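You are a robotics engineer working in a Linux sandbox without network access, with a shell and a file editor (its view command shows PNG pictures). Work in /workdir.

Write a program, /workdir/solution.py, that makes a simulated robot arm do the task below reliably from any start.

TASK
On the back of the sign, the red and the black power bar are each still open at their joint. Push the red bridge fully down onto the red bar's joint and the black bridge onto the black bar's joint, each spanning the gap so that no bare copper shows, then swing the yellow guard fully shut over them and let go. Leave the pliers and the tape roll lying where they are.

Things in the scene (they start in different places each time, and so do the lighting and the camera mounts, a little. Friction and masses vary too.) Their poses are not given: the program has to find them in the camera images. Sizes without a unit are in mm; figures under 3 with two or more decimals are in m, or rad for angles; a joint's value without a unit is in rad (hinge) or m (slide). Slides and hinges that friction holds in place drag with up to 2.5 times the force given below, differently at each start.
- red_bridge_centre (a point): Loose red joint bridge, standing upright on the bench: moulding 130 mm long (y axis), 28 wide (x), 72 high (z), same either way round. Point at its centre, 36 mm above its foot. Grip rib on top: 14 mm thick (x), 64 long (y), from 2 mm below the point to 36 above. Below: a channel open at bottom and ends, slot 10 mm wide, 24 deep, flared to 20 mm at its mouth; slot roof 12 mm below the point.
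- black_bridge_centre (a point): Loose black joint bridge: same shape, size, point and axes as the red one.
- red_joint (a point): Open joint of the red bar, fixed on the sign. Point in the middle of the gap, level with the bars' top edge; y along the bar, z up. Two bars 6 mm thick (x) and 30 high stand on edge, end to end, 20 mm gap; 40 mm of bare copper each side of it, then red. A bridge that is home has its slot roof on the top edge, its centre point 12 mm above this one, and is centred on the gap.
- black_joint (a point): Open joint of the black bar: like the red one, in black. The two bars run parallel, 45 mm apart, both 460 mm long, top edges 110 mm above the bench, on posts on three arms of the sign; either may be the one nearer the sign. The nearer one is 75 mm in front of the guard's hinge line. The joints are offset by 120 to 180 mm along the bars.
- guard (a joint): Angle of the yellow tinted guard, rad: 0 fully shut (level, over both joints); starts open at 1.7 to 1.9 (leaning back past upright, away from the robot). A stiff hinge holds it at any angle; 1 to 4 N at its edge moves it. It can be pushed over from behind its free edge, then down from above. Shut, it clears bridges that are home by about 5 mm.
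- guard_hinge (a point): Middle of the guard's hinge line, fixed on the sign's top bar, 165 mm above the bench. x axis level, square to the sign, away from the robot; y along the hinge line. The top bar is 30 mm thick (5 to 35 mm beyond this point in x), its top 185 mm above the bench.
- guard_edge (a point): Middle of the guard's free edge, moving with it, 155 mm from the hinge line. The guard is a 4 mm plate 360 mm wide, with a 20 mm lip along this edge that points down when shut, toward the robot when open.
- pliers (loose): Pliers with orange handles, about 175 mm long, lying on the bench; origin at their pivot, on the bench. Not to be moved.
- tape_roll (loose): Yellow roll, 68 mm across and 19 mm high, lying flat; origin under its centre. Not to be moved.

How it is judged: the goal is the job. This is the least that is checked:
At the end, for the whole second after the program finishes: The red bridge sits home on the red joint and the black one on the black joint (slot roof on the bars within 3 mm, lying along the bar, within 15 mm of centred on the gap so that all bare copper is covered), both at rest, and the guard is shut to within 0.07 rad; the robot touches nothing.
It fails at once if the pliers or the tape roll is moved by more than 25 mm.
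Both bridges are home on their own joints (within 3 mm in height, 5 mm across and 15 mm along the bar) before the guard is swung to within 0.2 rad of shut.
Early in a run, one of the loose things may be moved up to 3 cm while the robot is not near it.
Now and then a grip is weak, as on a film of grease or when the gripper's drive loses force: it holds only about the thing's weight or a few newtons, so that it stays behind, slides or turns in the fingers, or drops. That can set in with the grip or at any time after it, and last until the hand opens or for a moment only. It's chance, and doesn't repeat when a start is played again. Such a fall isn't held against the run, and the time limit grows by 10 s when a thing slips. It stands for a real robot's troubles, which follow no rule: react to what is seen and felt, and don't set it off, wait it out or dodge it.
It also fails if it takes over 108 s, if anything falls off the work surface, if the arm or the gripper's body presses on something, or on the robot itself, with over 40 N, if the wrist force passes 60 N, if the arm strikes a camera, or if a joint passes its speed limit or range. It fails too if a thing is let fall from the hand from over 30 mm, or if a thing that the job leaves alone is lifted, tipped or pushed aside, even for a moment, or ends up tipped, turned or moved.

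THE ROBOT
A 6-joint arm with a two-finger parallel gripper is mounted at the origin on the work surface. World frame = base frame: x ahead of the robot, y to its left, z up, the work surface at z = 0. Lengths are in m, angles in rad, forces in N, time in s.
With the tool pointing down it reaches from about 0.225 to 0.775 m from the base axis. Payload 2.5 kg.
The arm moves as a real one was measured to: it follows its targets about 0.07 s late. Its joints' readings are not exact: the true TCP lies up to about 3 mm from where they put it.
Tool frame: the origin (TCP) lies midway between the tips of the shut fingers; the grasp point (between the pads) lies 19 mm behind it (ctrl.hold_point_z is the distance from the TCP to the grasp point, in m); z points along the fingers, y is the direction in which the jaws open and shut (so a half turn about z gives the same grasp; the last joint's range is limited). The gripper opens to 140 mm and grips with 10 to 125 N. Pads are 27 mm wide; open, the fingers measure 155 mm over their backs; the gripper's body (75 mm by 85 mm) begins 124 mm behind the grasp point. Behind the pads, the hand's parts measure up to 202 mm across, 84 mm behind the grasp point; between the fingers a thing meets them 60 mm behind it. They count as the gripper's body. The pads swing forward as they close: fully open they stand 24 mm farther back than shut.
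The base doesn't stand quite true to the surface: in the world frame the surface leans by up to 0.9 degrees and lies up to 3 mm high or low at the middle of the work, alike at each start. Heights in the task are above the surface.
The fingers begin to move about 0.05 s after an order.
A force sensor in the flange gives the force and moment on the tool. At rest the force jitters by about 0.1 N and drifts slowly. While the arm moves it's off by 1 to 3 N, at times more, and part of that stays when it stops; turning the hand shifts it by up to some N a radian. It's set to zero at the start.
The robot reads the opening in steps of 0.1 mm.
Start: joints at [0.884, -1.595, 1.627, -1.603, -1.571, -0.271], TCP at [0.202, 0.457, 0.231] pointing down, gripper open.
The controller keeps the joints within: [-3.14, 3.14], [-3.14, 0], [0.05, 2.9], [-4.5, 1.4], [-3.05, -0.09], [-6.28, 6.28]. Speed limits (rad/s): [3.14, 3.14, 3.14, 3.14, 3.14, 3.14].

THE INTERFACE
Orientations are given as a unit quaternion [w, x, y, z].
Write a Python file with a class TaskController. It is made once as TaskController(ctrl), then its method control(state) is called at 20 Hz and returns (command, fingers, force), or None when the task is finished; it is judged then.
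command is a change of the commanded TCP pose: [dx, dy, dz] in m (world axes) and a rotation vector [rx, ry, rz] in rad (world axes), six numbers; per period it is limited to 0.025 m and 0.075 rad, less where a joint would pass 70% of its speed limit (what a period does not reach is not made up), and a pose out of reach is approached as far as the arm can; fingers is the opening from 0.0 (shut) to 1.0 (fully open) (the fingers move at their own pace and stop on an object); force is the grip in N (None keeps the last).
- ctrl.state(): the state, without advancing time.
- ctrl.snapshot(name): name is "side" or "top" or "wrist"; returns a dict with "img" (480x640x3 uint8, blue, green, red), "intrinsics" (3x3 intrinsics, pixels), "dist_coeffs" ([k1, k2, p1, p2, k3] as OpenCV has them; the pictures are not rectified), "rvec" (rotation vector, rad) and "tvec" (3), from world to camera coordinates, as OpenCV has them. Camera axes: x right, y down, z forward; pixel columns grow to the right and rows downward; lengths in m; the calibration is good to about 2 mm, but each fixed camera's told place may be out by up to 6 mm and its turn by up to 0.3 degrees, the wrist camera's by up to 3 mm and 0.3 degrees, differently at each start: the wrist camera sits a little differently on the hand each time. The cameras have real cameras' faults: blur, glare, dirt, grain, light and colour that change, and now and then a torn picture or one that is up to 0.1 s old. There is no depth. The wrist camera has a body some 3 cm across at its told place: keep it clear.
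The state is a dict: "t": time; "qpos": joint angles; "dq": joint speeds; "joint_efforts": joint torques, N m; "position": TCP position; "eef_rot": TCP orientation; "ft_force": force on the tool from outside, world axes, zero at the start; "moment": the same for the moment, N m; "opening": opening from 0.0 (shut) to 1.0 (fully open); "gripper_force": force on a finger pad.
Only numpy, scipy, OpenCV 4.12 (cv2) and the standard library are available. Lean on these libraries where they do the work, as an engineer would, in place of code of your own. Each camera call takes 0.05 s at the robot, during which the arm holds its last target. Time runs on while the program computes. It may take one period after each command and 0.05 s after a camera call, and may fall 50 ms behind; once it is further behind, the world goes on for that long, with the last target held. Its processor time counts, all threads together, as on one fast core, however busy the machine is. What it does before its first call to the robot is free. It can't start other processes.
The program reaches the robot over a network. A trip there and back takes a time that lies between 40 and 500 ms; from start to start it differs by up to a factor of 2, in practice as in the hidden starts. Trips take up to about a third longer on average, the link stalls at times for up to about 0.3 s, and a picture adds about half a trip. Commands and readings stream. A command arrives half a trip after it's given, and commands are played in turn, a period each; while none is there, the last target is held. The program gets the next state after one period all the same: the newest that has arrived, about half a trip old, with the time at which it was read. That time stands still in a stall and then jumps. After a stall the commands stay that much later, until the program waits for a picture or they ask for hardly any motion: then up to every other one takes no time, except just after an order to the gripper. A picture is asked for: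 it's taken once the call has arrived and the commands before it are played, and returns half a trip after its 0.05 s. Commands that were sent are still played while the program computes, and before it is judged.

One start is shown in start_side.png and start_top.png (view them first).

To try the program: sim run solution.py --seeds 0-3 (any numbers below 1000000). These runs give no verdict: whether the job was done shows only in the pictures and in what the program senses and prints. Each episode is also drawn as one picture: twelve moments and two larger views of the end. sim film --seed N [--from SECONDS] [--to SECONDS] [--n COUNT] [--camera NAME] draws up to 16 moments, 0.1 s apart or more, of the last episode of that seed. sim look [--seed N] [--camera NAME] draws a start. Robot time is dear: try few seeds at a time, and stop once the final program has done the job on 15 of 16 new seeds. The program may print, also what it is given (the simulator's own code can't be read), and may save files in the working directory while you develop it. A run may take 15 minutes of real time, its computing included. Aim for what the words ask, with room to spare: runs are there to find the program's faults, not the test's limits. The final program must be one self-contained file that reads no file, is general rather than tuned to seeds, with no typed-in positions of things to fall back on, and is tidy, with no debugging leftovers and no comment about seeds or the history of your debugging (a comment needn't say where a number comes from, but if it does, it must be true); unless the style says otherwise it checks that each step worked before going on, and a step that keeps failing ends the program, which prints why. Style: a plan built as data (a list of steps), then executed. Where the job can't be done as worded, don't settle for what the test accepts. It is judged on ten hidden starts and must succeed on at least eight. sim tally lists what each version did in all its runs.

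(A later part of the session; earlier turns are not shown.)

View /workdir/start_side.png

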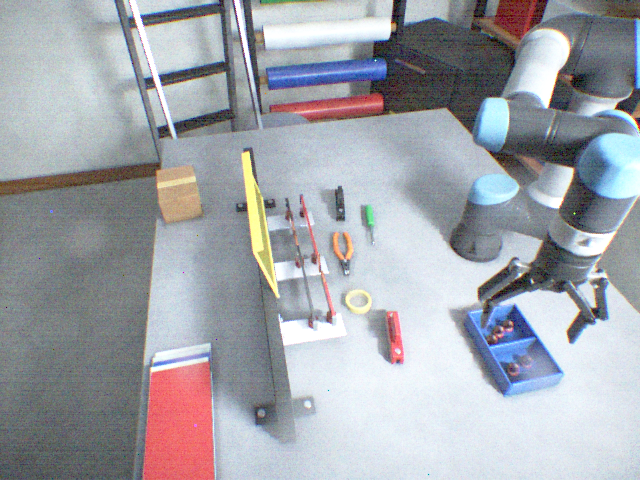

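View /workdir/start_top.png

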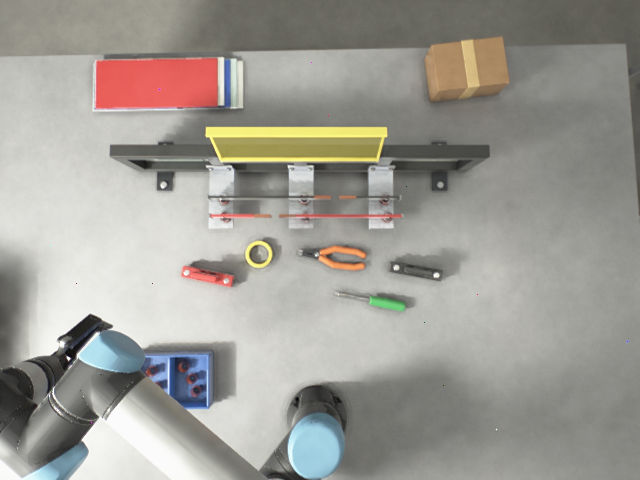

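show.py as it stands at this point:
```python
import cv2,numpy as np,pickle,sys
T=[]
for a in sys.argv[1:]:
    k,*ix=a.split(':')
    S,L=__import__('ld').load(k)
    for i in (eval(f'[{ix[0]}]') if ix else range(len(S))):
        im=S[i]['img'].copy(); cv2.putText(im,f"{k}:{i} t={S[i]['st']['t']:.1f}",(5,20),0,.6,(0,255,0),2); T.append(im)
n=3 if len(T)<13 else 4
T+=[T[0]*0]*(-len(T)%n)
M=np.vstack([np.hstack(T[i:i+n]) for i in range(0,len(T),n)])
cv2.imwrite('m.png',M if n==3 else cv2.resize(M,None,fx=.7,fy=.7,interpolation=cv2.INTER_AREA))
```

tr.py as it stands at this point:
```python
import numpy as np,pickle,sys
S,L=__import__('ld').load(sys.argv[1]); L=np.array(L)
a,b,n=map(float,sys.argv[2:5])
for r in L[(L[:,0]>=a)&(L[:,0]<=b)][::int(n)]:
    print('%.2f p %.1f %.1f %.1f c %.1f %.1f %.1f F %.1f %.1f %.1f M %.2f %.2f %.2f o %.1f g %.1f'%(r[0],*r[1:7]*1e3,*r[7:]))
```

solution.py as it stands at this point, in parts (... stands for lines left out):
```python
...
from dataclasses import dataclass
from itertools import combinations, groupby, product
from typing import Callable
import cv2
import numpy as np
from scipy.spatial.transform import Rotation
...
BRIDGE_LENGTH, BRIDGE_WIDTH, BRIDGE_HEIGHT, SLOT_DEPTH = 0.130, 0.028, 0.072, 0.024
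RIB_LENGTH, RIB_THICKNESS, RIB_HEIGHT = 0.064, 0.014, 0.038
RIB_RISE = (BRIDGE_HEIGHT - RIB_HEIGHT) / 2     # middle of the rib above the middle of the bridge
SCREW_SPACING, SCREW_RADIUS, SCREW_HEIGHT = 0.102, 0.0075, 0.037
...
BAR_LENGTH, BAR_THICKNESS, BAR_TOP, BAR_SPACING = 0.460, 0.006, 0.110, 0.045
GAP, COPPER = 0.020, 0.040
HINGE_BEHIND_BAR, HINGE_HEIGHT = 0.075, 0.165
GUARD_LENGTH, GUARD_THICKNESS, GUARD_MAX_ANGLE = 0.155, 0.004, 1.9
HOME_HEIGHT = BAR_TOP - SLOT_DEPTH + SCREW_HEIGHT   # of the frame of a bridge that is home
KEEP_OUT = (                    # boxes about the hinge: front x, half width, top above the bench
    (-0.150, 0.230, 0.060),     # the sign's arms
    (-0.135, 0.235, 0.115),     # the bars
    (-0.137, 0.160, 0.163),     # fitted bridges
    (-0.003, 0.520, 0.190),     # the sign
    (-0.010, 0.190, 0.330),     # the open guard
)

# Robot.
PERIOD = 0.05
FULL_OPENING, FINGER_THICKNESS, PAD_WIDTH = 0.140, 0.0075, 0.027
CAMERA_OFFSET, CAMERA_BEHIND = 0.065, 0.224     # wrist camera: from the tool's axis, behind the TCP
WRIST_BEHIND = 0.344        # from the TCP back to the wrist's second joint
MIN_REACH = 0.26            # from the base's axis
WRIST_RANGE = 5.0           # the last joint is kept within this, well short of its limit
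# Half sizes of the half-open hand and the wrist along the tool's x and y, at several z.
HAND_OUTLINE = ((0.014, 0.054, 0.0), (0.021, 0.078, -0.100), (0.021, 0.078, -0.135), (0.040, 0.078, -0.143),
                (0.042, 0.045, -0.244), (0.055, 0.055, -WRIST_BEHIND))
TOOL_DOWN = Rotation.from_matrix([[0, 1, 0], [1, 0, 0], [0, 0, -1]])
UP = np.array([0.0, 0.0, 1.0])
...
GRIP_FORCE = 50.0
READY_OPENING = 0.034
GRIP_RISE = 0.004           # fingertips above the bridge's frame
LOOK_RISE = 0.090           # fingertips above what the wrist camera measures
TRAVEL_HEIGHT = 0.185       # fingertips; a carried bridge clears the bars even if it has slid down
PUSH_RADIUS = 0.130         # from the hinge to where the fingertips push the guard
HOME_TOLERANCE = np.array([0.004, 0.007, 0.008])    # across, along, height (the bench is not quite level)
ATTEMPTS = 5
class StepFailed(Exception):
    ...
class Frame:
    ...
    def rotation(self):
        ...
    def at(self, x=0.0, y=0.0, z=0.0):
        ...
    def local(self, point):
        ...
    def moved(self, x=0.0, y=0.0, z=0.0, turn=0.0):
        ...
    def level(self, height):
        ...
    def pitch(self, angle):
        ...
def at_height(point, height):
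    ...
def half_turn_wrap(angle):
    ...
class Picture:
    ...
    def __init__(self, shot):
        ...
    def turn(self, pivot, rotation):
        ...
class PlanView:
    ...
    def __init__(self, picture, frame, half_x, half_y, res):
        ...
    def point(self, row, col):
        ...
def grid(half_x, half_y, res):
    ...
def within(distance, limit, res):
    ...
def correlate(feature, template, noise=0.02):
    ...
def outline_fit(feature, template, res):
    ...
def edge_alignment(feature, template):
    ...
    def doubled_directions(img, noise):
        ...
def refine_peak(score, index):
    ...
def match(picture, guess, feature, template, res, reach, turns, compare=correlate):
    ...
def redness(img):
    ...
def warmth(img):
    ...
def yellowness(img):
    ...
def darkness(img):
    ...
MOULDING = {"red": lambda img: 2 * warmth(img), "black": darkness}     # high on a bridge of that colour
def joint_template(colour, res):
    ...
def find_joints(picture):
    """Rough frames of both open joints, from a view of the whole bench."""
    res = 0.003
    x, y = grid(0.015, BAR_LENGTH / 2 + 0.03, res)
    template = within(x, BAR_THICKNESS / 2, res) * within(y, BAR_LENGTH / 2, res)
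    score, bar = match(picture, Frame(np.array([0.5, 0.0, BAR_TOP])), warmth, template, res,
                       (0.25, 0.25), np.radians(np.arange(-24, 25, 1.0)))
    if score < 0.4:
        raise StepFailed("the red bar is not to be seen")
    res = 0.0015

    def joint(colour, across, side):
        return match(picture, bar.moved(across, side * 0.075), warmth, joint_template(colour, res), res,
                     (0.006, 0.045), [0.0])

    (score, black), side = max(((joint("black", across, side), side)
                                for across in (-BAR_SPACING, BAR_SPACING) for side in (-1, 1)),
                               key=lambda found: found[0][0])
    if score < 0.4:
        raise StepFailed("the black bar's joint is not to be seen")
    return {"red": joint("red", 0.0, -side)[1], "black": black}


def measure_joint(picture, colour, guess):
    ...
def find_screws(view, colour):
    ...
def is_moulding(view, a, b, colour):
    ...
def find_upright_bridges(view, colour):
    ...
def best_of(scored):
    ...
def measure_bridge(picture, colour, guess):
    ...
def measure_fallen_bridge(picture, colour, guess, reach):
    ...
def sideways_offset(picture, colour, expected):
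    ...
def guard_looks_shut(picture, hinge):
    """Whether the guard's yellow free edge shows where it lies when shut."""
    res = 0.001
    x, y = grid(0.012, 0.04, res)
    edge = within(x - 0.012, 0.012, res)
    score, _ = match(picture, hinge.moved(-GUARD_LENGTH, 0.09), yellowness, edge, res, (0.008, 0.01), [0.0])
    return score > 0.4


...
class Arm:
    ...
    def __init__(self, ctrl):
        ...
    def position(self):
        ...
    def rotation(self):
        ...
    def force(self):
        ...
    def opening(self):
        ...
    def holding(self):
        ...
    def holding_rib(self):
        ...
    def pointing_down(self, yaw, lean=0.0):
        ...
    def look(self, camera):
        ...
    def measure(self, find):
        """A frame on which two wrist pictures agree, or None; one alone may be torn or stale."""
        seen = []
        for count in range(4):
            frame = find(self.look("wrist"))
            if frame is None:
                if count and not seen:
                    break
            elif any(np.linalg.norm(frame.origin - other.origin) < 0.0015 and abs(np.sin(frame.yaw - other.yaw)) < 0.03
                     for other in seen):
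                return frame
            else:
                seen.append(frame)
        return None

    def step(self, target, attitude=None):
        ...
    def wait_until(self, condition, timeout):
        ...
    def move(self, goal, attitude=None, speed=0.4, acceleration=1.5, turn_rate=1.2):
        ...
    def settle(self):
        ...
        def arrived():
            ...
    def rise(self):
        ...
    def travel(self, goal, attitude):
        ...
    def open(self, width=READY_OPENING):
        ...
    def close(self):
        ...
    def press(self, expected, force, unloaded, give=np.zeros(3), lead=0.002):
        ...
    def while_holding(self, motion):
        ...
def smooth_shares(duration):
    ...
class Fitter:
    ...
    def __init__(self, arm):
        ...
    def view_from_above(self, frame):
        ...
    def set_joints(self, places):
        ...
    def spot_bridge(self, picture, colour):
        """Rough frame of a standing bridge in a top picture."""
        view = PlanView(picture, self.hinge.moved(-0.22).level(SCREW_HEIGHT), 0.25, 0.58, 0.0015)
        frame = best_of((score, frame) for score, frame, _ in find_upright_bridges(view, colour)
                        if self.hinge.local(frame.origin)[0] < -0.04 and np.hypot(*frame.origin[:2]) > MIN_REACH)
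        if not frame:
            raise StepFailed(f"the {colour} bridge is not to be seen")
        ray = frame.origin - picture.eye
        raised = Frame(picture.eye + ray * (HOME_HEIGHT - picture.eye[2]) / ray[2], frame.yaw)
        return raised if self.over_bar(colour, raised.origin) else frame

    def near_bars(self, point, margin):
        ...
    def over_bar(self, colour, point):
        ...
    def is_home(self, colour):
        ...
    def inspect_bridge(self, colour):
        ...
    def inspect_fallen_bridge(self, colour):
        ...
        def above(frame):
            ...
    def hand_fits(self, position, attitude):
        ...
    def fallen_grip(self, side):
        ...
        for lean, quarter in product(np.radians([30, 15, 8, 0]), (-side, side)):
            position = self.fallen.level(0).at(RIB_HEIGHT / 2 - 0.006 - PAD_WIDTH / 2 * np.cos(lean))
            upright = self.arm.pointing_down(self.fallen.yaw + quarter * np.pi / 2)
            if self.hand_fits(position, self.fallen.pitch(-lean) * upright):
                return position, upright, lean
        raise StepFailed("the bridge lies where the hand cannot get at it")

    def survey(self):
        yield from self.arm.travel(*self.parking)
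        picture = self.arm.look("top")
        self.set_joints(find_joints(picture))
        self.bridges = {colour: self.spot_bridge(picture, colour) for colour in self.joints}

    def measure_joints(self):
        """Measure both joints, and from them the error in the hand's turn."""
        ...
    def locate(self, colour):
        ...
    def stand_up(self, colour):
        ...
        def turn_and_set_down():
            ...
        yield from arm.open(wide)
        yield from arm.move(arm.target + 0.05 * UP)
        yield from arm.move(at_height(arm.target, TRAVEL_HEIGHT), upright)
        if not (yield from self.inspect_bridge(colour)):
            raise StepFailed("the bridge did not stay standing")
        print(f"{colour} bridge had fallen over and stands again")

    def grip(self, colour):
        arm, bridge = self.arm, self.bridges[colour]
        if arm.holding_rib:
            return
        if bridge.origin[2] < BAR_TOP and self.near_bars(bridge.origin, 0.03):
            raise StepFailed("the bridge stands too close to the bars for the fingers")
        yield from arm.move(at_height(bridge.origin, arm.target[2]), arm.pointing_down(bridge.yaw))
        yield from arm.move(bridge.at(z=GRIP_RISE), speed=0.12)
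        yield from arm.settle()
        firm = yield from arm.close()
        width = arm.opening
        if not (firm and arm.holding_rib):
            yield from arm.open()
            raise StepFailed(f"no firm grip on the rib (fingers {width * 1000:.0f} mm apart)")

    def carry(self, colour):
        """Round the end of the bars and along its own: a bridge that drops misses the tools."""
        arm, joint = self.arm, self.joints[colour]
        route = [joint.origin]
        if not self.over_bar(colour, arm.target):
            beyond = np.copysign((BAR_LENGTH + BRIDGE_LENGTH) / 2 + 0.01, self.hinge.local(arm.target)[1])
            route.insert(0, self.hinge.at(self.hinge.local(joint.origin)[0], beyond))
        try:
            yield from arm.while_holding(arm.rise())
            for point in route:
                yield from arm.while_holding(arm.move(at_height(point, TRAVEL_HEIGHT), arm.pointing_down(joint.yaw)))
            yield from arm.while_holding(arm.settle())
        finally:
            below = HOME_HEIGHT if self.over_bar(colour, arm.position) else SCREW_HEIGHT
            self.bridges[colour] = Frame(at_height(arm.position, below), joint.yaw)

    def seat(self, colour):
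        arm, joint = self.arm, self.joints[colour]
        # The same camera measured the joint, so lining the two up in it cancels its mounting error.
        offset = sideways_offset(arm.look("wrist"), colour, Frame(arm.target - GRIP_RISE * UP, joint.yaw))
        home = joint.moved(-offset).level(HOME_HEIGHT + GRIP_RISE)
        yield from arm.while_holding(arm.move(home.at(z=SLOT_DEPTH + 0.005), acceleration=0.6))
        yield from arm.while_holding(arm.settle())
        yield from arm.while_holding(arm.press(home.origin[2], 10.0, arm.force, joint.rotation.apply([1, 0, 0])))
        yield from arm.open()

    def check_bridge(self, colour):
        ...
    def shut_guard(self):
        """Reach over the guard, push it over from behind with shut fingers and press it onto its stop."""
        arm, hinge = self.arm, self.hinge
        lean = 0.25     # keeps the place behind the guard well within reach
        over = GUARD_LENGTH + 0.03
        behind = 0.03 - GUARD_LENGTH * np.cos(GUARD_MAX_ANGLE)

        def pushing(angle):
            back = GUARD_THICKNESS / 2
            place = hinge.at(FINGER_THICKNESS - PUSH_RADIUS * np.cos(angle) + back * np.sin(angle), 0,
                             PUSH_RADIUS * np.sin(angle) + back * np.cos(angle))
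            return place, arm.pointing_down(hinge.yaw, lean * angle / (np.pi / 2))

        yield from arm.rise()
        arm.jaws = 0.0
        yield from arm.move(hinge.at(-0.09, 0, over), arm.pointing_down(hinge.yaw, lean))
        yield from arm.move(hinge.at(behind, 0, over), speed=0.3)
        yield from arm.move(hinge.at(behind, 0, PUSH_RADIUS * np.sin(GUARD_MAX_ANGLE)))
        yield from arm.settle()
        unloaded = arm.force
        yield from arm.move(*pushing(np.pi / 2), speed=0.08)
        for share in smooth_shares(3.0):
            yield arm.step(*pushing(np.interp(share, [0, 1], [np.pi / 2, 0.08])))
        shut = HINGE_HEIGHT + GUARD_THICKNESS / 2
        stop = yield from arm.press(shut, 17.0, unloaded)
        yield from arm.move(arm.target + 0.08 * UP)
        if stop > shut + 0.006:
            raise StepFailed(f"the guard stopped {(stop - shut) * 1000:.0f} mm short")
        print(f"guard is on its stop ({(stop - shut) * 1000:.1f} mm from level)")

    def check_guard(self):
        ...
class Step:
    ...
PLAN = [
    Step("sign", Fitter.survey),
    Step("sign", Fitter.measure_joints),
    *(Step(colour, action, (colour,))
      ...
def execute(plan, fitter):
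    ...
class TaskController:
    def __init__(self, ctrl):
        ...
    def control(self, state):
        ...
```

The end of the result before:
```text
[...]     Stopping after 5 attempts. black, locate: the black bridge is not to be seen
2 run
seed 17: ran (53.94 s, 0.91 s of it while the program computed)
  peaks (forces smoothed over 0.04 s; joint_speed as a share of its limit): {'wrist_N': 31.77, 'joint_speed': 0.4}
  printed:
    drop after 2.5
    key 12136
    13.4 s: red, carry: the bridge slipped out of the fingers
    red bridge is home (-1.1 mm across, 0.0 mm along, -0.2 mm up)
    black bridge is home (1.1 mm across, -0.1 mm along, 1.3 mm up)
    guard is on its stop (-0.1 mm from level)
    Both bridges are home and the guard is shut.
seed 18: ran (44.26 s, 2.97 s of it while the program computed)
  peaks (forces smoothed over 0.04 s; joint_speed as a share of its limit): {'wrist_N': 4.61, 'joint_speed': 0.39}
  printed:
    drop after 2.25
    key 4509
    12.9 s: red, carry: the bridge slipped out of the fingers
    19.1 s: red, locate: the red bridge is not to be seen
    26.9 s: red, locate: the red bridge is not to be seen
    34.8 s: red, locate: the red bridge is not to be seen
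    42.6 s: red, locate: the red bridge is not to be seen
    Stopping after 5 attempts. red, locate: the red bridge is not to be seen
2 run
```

```bash
cd /workdir; python3 show.py 13481:12,16,-1 4509:7,9,-1; python3 tr.py 4509 12.3 13.3 2; sim film --seed 16 --from 33 --to 50 --n 12 --camera side
```

View /workdir/m.png

```text
12.37 p 568.0 323.0 184.5 c 570.7 300.2 185.0 F 0.7 -1.3 -2.2 M 0.12 -0.28 0.03 o 12.3 g 48.9
12.45 p 573.0 324.8 184.5 c 567.7 273.2 185.0 F 0.1 0.5 -0.9 M 0.15 -0.19 -0.00 o 12.3 g 48.9
12.56 p 572.5 317.5 184.5 c 564.1 240.7 185.0 F -1.2 -0.1 -2.3 M 0.23 -0.03 0.01 o 12.3 g 48.9
12.67 p 570.3 297.0 184.7 c 560.2 206.0 185.0 F 0.4 0.8 -1.0 M 0.14 -0.04 0.03 o 18.1 g 0.0
12.78 p 567.0 266.7 184.9 c 556.4 172.0 185.0 F -0.0 -0.2 -0.6 M 0.09 0.00 0.02 o 18.2 g 0.0
12.87 p 563.7 236.6 185.0 c 554.7 157.0 186.2 F 1.4 -2.3 -0.1 M 0.01 0.00 0.04 o 2.4 g 0.0
12.97 p 559.9 201.9 185.0 c 555.2 161.3 193.9 F -1.2 -1.6 1.5 M -0.05 0.03 0.04 o 0.0 g 0.0
13.07 p 556.1 168.5 185.1 c 555.9 167.0 204.1 F -0.3 -4.9 -0.7 M -0.48 0.10 0.03 o 0.0 g 0.0
13.17 p 554.8 157.4 187.3 c 556.4 171.3 211.8 F -0.8 -3.4 -1.6 M -0.24 0.02 0.03 o 16.1 g 0.0
13.27 p 555.2 161.7 195.1 c 556.5 172.0 213.0 F -0.4 -1.6 -0.2 M -0.03 -0.01 0.03 o 33.8 g 0.0
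picture: /workdir/pics/part_1_16.png
```

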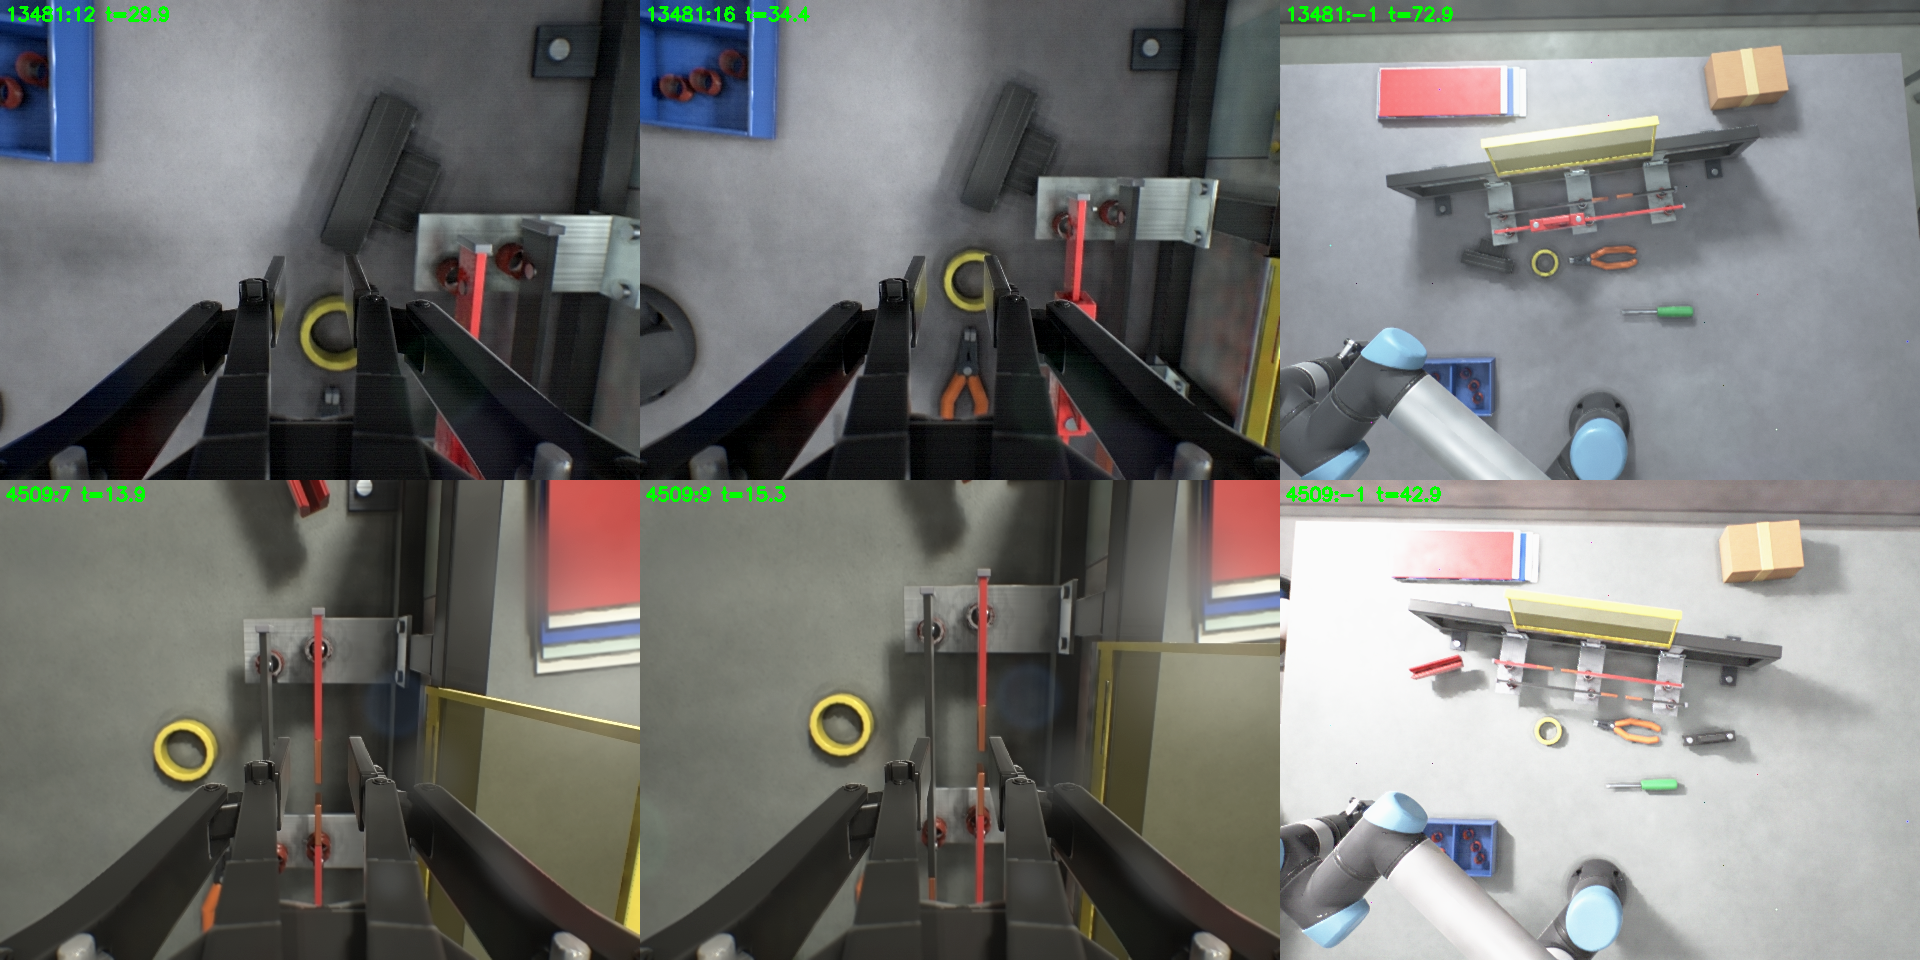

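```bash
cd /workdir; python3 - <<'E'
s=open('solution.py').read()
def rep(a,b):
    global s
    assert a in s,a
    s=s.replace(a,b)
rep("    x, y = grid(0.012, 0.04, res)","    x, _ = grid(0.012, 0.04, res)")
rep('''    score, bar = match(picture, Frame(np.array([0.5, 0.0, BAR_TOP])), warmth, template, res,
                       (0.25, 0.25), np.radians(np.arange(-24, 25, 1.0)))
''','''    ahead, reach = Frame(np.array([(MIN_REACH + MAX_REACH) / 2, 0.0, BAR_TOP])), (MAX_REACH - MIN_REACH) / 2
    score, bar = match(picture, ahead, warmth, template, res, (reach, reach), np.radians(np.arange(-24, 25)))
''')
rep("MIN_REACH = 0.26            # from","MIN_REACH, MAX_REACH = 0.26, 0.775      # from")
rep('''Rough frames of both open joints, from a view of the whole bench.''','''Rough frames of both open joints, sought over the arm's reach in a top picture.''')
rep('''a top picture."""
        view''','''a top picture."""
        view''')
rep("    def survey(self):\n",'    def survey(self):\n        """Find the joints and the bridges roughly, with the top camera."""\n')
rep("    def grip(self, colour):\n",'    def grip(self, colour):\n        """Grip the rib of the standing bridge across its thickness."""\n')
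rep("    def seat(self, colour):\n",'    def seat(self, colour):\n        """Push the bridge down until its slot\'s roof meets the bars, and let go."""\n')
rep('"""Round the end of the bars and along its own: a bridge that drops misses the tools."""','"""Carry the bridge round the end of the bars and along its own, so that it doesn\'t pass over the tools."""')
rep('''    """A frame on which''','''    """A frame on which''')
rep("    yield from arm.move(arm.target + 0.08 * UP)\n","    yield from arm.move(arm.target + 0.08 * UP)\n")
open('solution.py','w').write(s)
E
awk 'length>120' solution.py; wc -l solution.py; sed -n 1,60p solution.py; sed -n '/^class Fitter/,$p' solution.py | sed -n 1,215p; sim run solution.py --seeds 100-107
```

```text
818 solution.py
"""Fit the red and the black joint bridge onto the sign's power bars and shut the guard.

The top camera gives rough places, the wrist camera exact ones, and the force sensor
tells when a bridge is home or the guard is shut.  PLAN lists the steps.  Units: m, rad, N, s.
"""
from dataclasses import dataclass
from itertools import combinations, groupby, product
from typing import Callable

import cv2
import numpy as np
from scipy.spatial.transform import Rotation

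cv2.setNumThreads(1)

# Bridge.  Its frame lies midway between its two screw heads, with y along its length.
BRIDGE_LENGTH, BRIDGE_WIDTH, BRIDGE_HEIGHT, SLOT_DEPTH = 0.130, 0.028, 0.072, 0.024
RIB_LENGTH, RIB_THICKNESS, RIB_HEIGHT = 0.064, 0.014, 0.038
RIB_RISE = (BRIDGE_HEIGHT - RIB_HEIGHT) / 2     # middle of the rib above the middle of the bridge
SCREW_SPACING, SCREW_RADIUS, SCREW_HEIGHT = 0.102, 0.0075, 0.037

# Sign.
BAR_LENGTH, BAR_THICKNESS, BAR_TOP, BAR_SPACING = 0.460, 0.006, 0.110, 0.045
GAP, COPPER = 0.020, 0.040
HINGE_BEHIND_BAR, HINGE_HEIGHT = 0.075, 0.165
GUARD_LENGTH, GUARD_THICKNESS, GUARD_MAX_ANGLE = 0.155, 0.004, 1.9
HOME_HEIGHT = BAR_TOP - SLOT_DEPTH + SCREW_HEIGHT   # of the frame of a bridge that is home
KEEP_OUT = (                    # boxes about the hinge: front x, half width, top above the bench
    (-0.150, 0.230, 0.060),     # the sign's arms
    (-0.135, 0.235, 0.115),     # the bars
    (-0.137, 0.160, 0.163),     # fitted bridges
    (-0.003, 0.520, 0.190),     # the sign
    (-0.010, 0.190, 0.330),     # the open guard
)

# Robot.
PERIOD = 0.05
FULL_OPENING, FINGER_THICKNESS, PAD_WIDTH = 0.140, 0.0075, 0.027
CAMERA_OFFSET, CAMERA_BEHIND = 0.065, 0.224     # wrist camera: from the tool's axis, behind the TCP
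WRIST_BEHIND = 0.344        # from the TCP back to the wrist's second joint
MIN_REACH, MAX_REACH = 0.26, 0.775      # from the base's axis
WRIST_RANGE = 5.0           # the last joint is kept within this, well short of its limit
# Half sizes of the half-open hand and the wrist along the tool's x and y, at several z.
HAND_OUTLINE = ((0.014, 0.054, 0.0), (0.021, 0.078, -0.100), (0.021, 0.078, -0.135), (0.040, 0.078, -0.143),
                (0.042, 0.045, -0.244), (0.055, 0.055, -WRIST_BEHIND))
TOOL_DOWN = Rotation.from_matrix([[0, 1, 0], [1, 0, 0], [0, 0, -1]])
UP = np.array([0.0, 0.0, 1.0])

# Way of working.
GRIP_FORCE = 50.0
READY_OPENING = 0.034
GRIP_RISE = 0.004           # fingertips above the bridge's frame
LOOK_RISE = 0.090           # fingertips above what the wrist camera measures
TRAVEL_HEIGHT = 0.185       # fingertips; a carried bridge clears the bars even if it has slid down
PUSH_RADIUS = 0.130         # from the hinge to where the fingertips push the guard
HOME_TOLERANCE = np.array([0.004, 0.007, 0.008])    # across, along, height (the bench is not quite level)
ATTEMPTS = 5


class StepFailed(Exception):
class Fitter:
    """The steps of the job, and what they have found out so far."""

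    def __init__(self, arm):
        self.arm = arm
        self.parking = arm.target, arm.attitude     # clear of the top camera's view
        self.joints = {}        # colour -> frame
        self.bridges = {}       # colour -> frame where it was last seen or held
        self.stands = {}        # colour -> frame where it first stood
        self.fallen = None      # frame of the bridge being fitted, while it lies on its side
        self.hinge = None
        self.finished = set()   # jobs whose remaining steps are not needed

    def view_from_above(self, frame):
        self.arm.jaws = READY_OPENING
        place = frame.at(0, -CAMERA_OFFSET, LOOK_RISE)
        if self.near_bars(place, 0.05):
            place[2] = max(place[2], TRAVEL_HEIGHT)
        yield from self.arm.travel(place, self.arm.pointing_down(frame.yaw))

    def set_joints(self, places):
        """Take the bars' direction, and the hinge, from the places of the two joints."""
        left, right = sorted(places.values(), key=lambda frame: -frame.origin[1])
        span = (left.origin - right.origin)[:2]
        across = np.copysign(BAR_SPACING, right.local(left.origin)[0])
        if not 0.11 < np.linalg.norm(span) < 0.20:
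            raise StepFailed("the joints found are not as far apart as they should be")
        yaw = np.arctan2(span[1], span[0]) - np.arccos(across / np.linalg.norm(span))
        if max(abs(yaw - left.yaw), abs(yaw - right.yaw)) > 0.06:
            raise StepFailed("the joints found do not lie on two parallel bars")
        self.joints = {colour: Frame(frame.origin, yaw) for colour, frame in places.items()}
        middle = Frame((left.origin + right.origin) / 2, yaw)
        self.hinge = middle.moved(BAR_SPACING / 2 + HINGE_BEHIND_BAR).level(HINGE_HEIGHT)

    def spot_bridge(self, picture, colour):
        """Rough frame of a standing bridge in a top picture."""
        view = PlanView(picture, self.hinge.moved(-0.22).level(SCREW_HEIGHT), 0.25, 0.58, 0.0015)
        frame = best_of((score, frame) for score, frame, _ in find_upright_bridges(view, colour)
                        if self.hinge.local(frame.origin)[0] < -0.04 and np.hypot(*frame.origin[:2]) > MIN_REACH)
        if not frame:
            raise StepFailed(f"the {colour} bridge is not to be seen")
        ray = frame.origin - picture.eye
        raised = Frame(picture.eye + ray * (HOME_HEIGHT - picture.eye[2]) / ray[2], frame.yaw)
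        return raised if self.over_bar(colour, raised.origin) else frame

    def near_bars(self, point, margin):
        """Whether a point is within a margin of the bars or of the sign itself, seen from above."""
        x, y, _ = self.hinge.local(point)
        return x > -margin - (HINGE_BEHIND_BAR + BAR_SPACING if abs(y) < BAR_LENGTH / 2 + margin else 0.02)

    def over_bar(self, colour, point):
        return abs(self.joints[colour].local(point)[0]) < 0.015 and abs(self.hinge.local(point)[1]) < BAR_LENGTH / 2

    def is_home(self, colour):
        home, bridge = self.joints[colour].level(HOME_HEIGHT), self.bridges[colour]
        return np.all(np.abs(home.local(bridge.origin)) < HOME_TOLERANCE) and abs(bridge.yaw - home.yaw) < 0.05

    def inspect_bridge(self, colour):
        """Measure a bridge near its last known place, from a second viewpoint if need be."""
        guess = self.bridges[colour]
        for viewpoint in (guess, guess.moved(-0.02, -0.03)):
            yield from self.view_from_above(viewpoint)
            found = self.arm.measure(lambda picture: measure_bridge(picture, colour, guess))
            if found:
                self.bridges[colour] = found
                self.stands.setdefault(colour, found)
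                return True
        return False

    def inspect_fallen_bridge(self, colour):
        """Look for a bridge on its side near its last known place, then measure it from straight above."""
        def above(frame):
            return Frame(frame.origin, self.hinge.yaw).moved(y=-0.025).level(HOME_HEIGHT)

        yield from self.view_from_above(above(self.bridges[colour]))
        rough = measure_fallen_bridge(self.arm.look("wrist"), colour, self.bridges[colour], 0.15)
        if rough:
            yield from self.view_from_above(above(rough))
            self.fallen = self.arm.measure(lambda picture: measure_fallen_bridge(picture, colour, rough, 0.03))
        return self.fallen is not None

    def hand_fits(self, position, attitude):
        """Whether the half-open hand and its camera stay clear of the sign and of the robot's base."""
        outline = np.linspace(HAND_OUTLINE[:-1], HAND_OUTLINE[1:], 8).reshape(-1, 3)
        points = np.vstack([outline * [x, y, 1] for x in (-1, 1) for y in (-1, 0, 1)]
                           + [[CAMERA_OFFSET + 0.03, 0, -CAMERA_BEHIND + z] for z in (-0.03, 0.03)])
        x, y, z = self.hinge.level(0).local(position + attitude.apply(points)).T
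        inside = any(np.any((x > front) & (np.abs(y) < half_width) & (z < top)) for front, half_width, top in KEEP_OUT)
        return not inside and np.hypot(*(position - WRIST_BEHIND * attitude.apply(UP))[:2]) > MIN_REACH

    def fallen_grip(self, side):
        """A leaning grip across the ends of the fallen bridge's rib: (position, attitude without the lean, lean)."""
        for lean, quarter in product(np.radians([30, 15, 8, 0]), (-side, side)):
            position = self.fallen.level(0).at(RIB_HEIGHT / 2 - 0.006 - PAD_WIDTH / 2 * np.cos(lean))
            upright = self.arm.pointing_down(self.fallen.yaw + quarter * np.pi / 2)
            if self.hand_fits(position, self.fallen.pitch(-lean) * upright):
                return position, upright, lean
        raise StepFailed("the bridge lies where the hand cannot get at it")

    def survey(self):
        """Find the joints and the bridges roughly, with the top camera."""
        yield from self.arm.travel(*self.parking)
        picture = self.arm.look("top")
        self.set_joints(find_joints(picture))
        self.bridges = {colour: self.spot_bridge(picture, colour) for colour in self.joints}

    def measure_joints(self):
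        """Measure both joints, and from them the error in the hand's turn."""
        arm, seen, pivots, shift = self.arm, {}, {}, np.zeros(3)
        # The outer joint comes first: what it shows of the top camera's error keeps the hand off the guard.
        for colour, rough in sorted(self.joints.items(), key=lambda item: self.hinge.local(item[1].origin)[0]):
            guess = Frame(rough.origin + shift, rough.yaw)
            yield from self.view_from_above(guess)
            seen[colour] = arm.measure(lambda picture: measure_joint(picture, colour, guess))
            if not seen[colour]:
                raise StepFailed(f"the {colour} joint is not clear in the wrist picture")
            pivots[colour], shift = arm.target, seen[colour].origin - rough.origin
        self.set_joints(seen)
        twist = np.mean([frame.yaw for frame in seen.values()]) - self.hinge.yaw
        arm.twist += twist
        self.set_joints({colour: Frame(Frame(pivots[colour], -twist).at(*(frame.origin - pivots[colour])),
                                       frame.yaw - twist) for colour, frame in seen.items()})

    def locate(self, colour):
        """Find the bridge: standing where it was, lying near there, or standing elsewhere."""
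        self.fallen = None
        if self.arm.holding_rib:
            return
        if not (yield from self.inspect_bridge(colour)):
            if colour in self.stands and (yield from self.inspect_fallen_bridge(colour)):
                return
            yield from self.arm.travel(*self.parking)
            self.bridges[colour] = self.spot_bridge(self.arm.look("top"), colour)
            if not (yield from self.inspect_bridge(colour)):
                raise StepFailed("the bridge is not clear in the wrist picture")
        if self.is_home(colour):
            print(f"{colour} bridge is home")
            self.finished.add(colour)

    def stand_up(self, colour):
        """Pick up a fallen bridge, turn it a quarter turn and set it down near where it first stood."""
        if not self.fallen:
            return
        arm, fallen, stand = self.arm, self.fallen, self.stands[colour]
        bench, side = stand.origin[2] - SCREW_HEIGHT, np.sign(self.hinge.local(stand.origin)[1])
        position, upright, lean = self.fallen_grip(side)
        wide = RIB_LENGTH + 0.024

        arm.jaws = wide
        yield from arm.move(at_height(position, TRAVEL_HEIGHT), upright, turn_rate=1.4)
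        yield from arm.move(at_height(position, bench + 0.04), fallen.pitch(-lean) * upright, speed=0.2)
        touch = bench + PAD_WIDTH / 2 * np.sin(lean) - 0.008 * np.cos(lean)     # half-open pads stand back
        yield from arm.move(at_height(position, touch + 0.007), speed=0.1)
        yield from arm.settle()
        touch = yield from arm.press(touch, 4.0, arm.force, lead=0.0012)
        yield from arm.move(at_height(position, touch + 0.008))     # the pads swing forward as they close
        yield from arm.settle()
        if not (yield from arm.close()) or abs(arm.opening - RIB_LENGTH) > 0.006:
            yield from arm.open(wide)
            raise StepFailed("no firm grip on the ends of the rib")

        # The hand ends up leaning along this frame's x, out to the side where the bench is free.
        spot = Frame(stand.origin, self.hinge.yaw).moved(-0.04, side * 0.03, turn=side * np.radians(75))
        upright = Rotation.from_euler("z", spot.yaw - fallen.yaw) * upright
        standing = bench + BRIDGE_HEIGHT - RIB_HEIGHT / 2 - fallen.local(position)[0]
        tilt = min(np.pi / 2 - lean, np.radians(75))    # keeps the wrist off the bench; the bridge rocks upright

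        def turn_and_set_down():
            if self.near_bars(fallen.origin, 0.09):     # first out from under the sign's arms
                outward = np.sign(self.hinge.local(fallen.origin)[1])
                yield from arm.move(Frame(arm.target, self.hinge.yaw).at(-0.04, outward * 0.04, 0.004), speed=0.1)
            yield from arm.rise()
            yield from arm.move(arm.target, fallen.pitch(lean) * arm.attitude)
            yield from arm.move(at_height(spot.origin, TRAVEL_HEIGHT), upright, turn_rate=1.4)
            yield from arm.move(at_height(spot.origin, standing + 0.03), spot.pitch(tilt) * upright, turn_rate=0.9)
            yield from arm.move(at_height(spot.origin, standing + 0.012), speed=0.08)
            yield from arm.settle()
            yield from arm.press(standing, 7.0, arm.force)

        try:
            yield from arm.while_holding(turn_and_set_down())
        finally:
            self.bridges[colour] = Frame(arm.position, spot.yaw).level(SCREW_HEIGHT)
        yield from arm.open(wide)
        yield from arm.move(arm.target + 0.05 * UP)
        yield from arm.move(at_height(arm.target, TRAVEL_HEIGHT), upright)
        if not (yield from self.inspect_bridge(colour)):
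            raise StepFailed("the bridge did not stay standing")
        print(f"{colour} bridge had fallen over and stands again")

    def grip(self, colour):
        """Grip the rib of the standing bridge across its thickness."""
        arm, bridge = self.arm, self.bridges[colour]
        if arm.holding_rib:
            return
        if bridge.origin[2] < BAR_TOP and self.near_bars(bridge.origin, 0.03):
            raise StepFailed("the bridge stands too close to the bars for the fingers")
        yield from arm.move(at_height(bridge.origin, arm.target[2]), arm.pointing_down(bridge.yaw))
        yield from arm.move(bridge.at(z=GRIP_RISE), speed=0.12)
        yield from arm.settle()
        firm = yield from arm.close()
        width = arm.opening
        if not (firm and arm.holding_rib):
            yield from arm.open()
            raise StepFailed(f"no firm grip on the rib (fingers {width * 1000:.0f} mm apart)")

    def carry(self, colour):
        """Carry the bridge round the end of the bars and along its own, so that it doesn't pass over the tools."""
        arm, joint = self.arm, self.joints[colour]
        route = [joint.origin]
        if not self.over_bar(colour, arm.target):
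            beyond = np.copysign((BAR_LENGTH + BRIDGE_LENGTH) / 2 + 0.01, self.hinge.local(arm.target)[1])
            route.insert(0, self.hinge.at(self.hinge.local(joint.origin)[0], beyond))
        try:
            yield from arm.while_holding(arm.rise())
seed 100: ran (49.93 s, 0.27 s of it while the program computed)
  peaks (forces smoothed over 0.04 s; joint_speed as a share of its limit): {'wrist_N': 30.96, 'joint_speed': 0.38}
  printed:
    red bridge is home (1.3 mm across, 0.4 mm along, -0.6 mm up)
    black bridge is home (1.1 mm across, -0.0 mm along, -0.1 mm up)
    guard is on its stop (0.2 mm from level)
    Both bridges are home and the guard is shut.
seed 101: ran (50.83 s, 0.24 s of it while the program computed)
  peaks (forces smoothed over 0.04 s; joint_speed as a share of its limit): {'wrist_N': 30.58, 'joint_speed': 0.39}
  printed:
    red bridge is home (2.1 mm across, -0.8 mm along, -1.9 mm up)
    black bridge is home (1.2 mm across, -0.2 mm along, 0.7 mm up)
    guard is on its stop (0.0 mm from level)
    Both bridges are home and the guard is shut.
seed 102: ran (47.47 s, 0.26 s of it while the program computed)
  peaks (forces smoothed over 0.04 s; joint_speed as a share of its limit): {'wrist_N': 31.55, 'joint_speed': 0.4}
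  printed:
    red bridge is home (2.3 mm across, 0.1 mm along, -5.6 mm up)
    black bridge is home (1.5 mm across, -1.3 mm along, -2.5 mm up)
    guard is on its stop (0.1 mm from level)
    Both bridges are home and the guard is shut.
seed 103: ran (49.71 s, 0.27 s of it while the program computed)
  peaks (forces smoothed over 0.04 s; joint_speed as a share of its limit): {'wrist_N': 34.61, 'joint_speed': 0.44}
  printed:
    red bridge is home (1.2 mm across, 0.1 mm along, -2.2 mm up)
    black bridge is home (1.6 mm across, -1.4 mm along, -0.7 mm up)
    guard is on its stop (-0.2 mm from level)
    Both bridges are home and the guard is shut.
seed 104: ran (49.89 s, 0.24 s of it while the program computed)
  peaks (forces smoothed over 0.04 s; joint_speed as a share of its limit): {'wrist_N': 29.35, 'joint_speed': 0.38}
  printed:
    red bridge is home (1.7 mm across, -0.2 mm along, -1.2 mm up)
    black bridge is home (1.2 mm across, -0.2 mm along, 0.4 mm up)
    guard is on its stop (0.3 mm from level)
    Both bridges are home and the guard is shut.
seed 105: ran (47.87 s, 0.28 s of it while the program computed)
  peaks (forces smoothed over 0.04 s; joint_speed as a share of its limit): {'wrist_N': 31.63, 'joint_speed': 0.39}
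  printed:
    red bridge is home (1.8 mm across, 0.2 mm along, -0.4 mm up)
    black bridge is home (1.4 mm across, -0.7 mm along, 0.7 mm up)
    guard is on its stop (0.3 mm from level)
    Both bridges are home and the guard is shut.
seed 106: ran (48.3 s, 0.25 s of it while the program computed)
  peaks (forces smoothed over 0.04 s; joint_speed as a share of its limit): {'wrist_N': 30.21, 'joint_speed': 0.4}
  printed:
    red bridge is home (0.7 mm across, 0.1 mm along, -0.6 mm up)
    black bridge is home (0.8 mm across, -1.1 mm along, 0.3 mm up)
    guard is on its stop (-0.2 mm from level)
    Both bridges are home and the guard is shut.
seed 107: ran (44.45 s, 0.23 s of it while the program computed)
  peaks (forces smoothed over 0.04 s; joint_speed as a share of its limit): {'wrist_N': 32.0, 'joint_speed': 0.41}
  printed:
    red bridge is home (1.3 mm across, -0.8 mm along, -3.0 mm up)
    black bridge is home (0.7 mm across, -0.2 mm along, -1.2 mm up)
    guard is on its stop (-0.1 mm from level)
    Both bridges are home and the guard is shut.
seed 100 drawn, picture: /workdir/pics/film_61_100.png
seed 101 drawn, picture: /workdir/pics/film_61_101.png
seed 102 drawn, picture: /workdir/pics/film_61_102.png
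seed 103 drawn, picture: /workdir/pics/film_61_103.png
seed 104 drawn, picture: /workdir/pics/film_61_104.png
seed 105 drawn, picture: /workdir/pics/film_61_105.png
seed 106 drawn, picture: /workdir/pics/film_61_106.png
seed 107 drawn, picture: /workdir/pics/film_61_107.png
8 run
```

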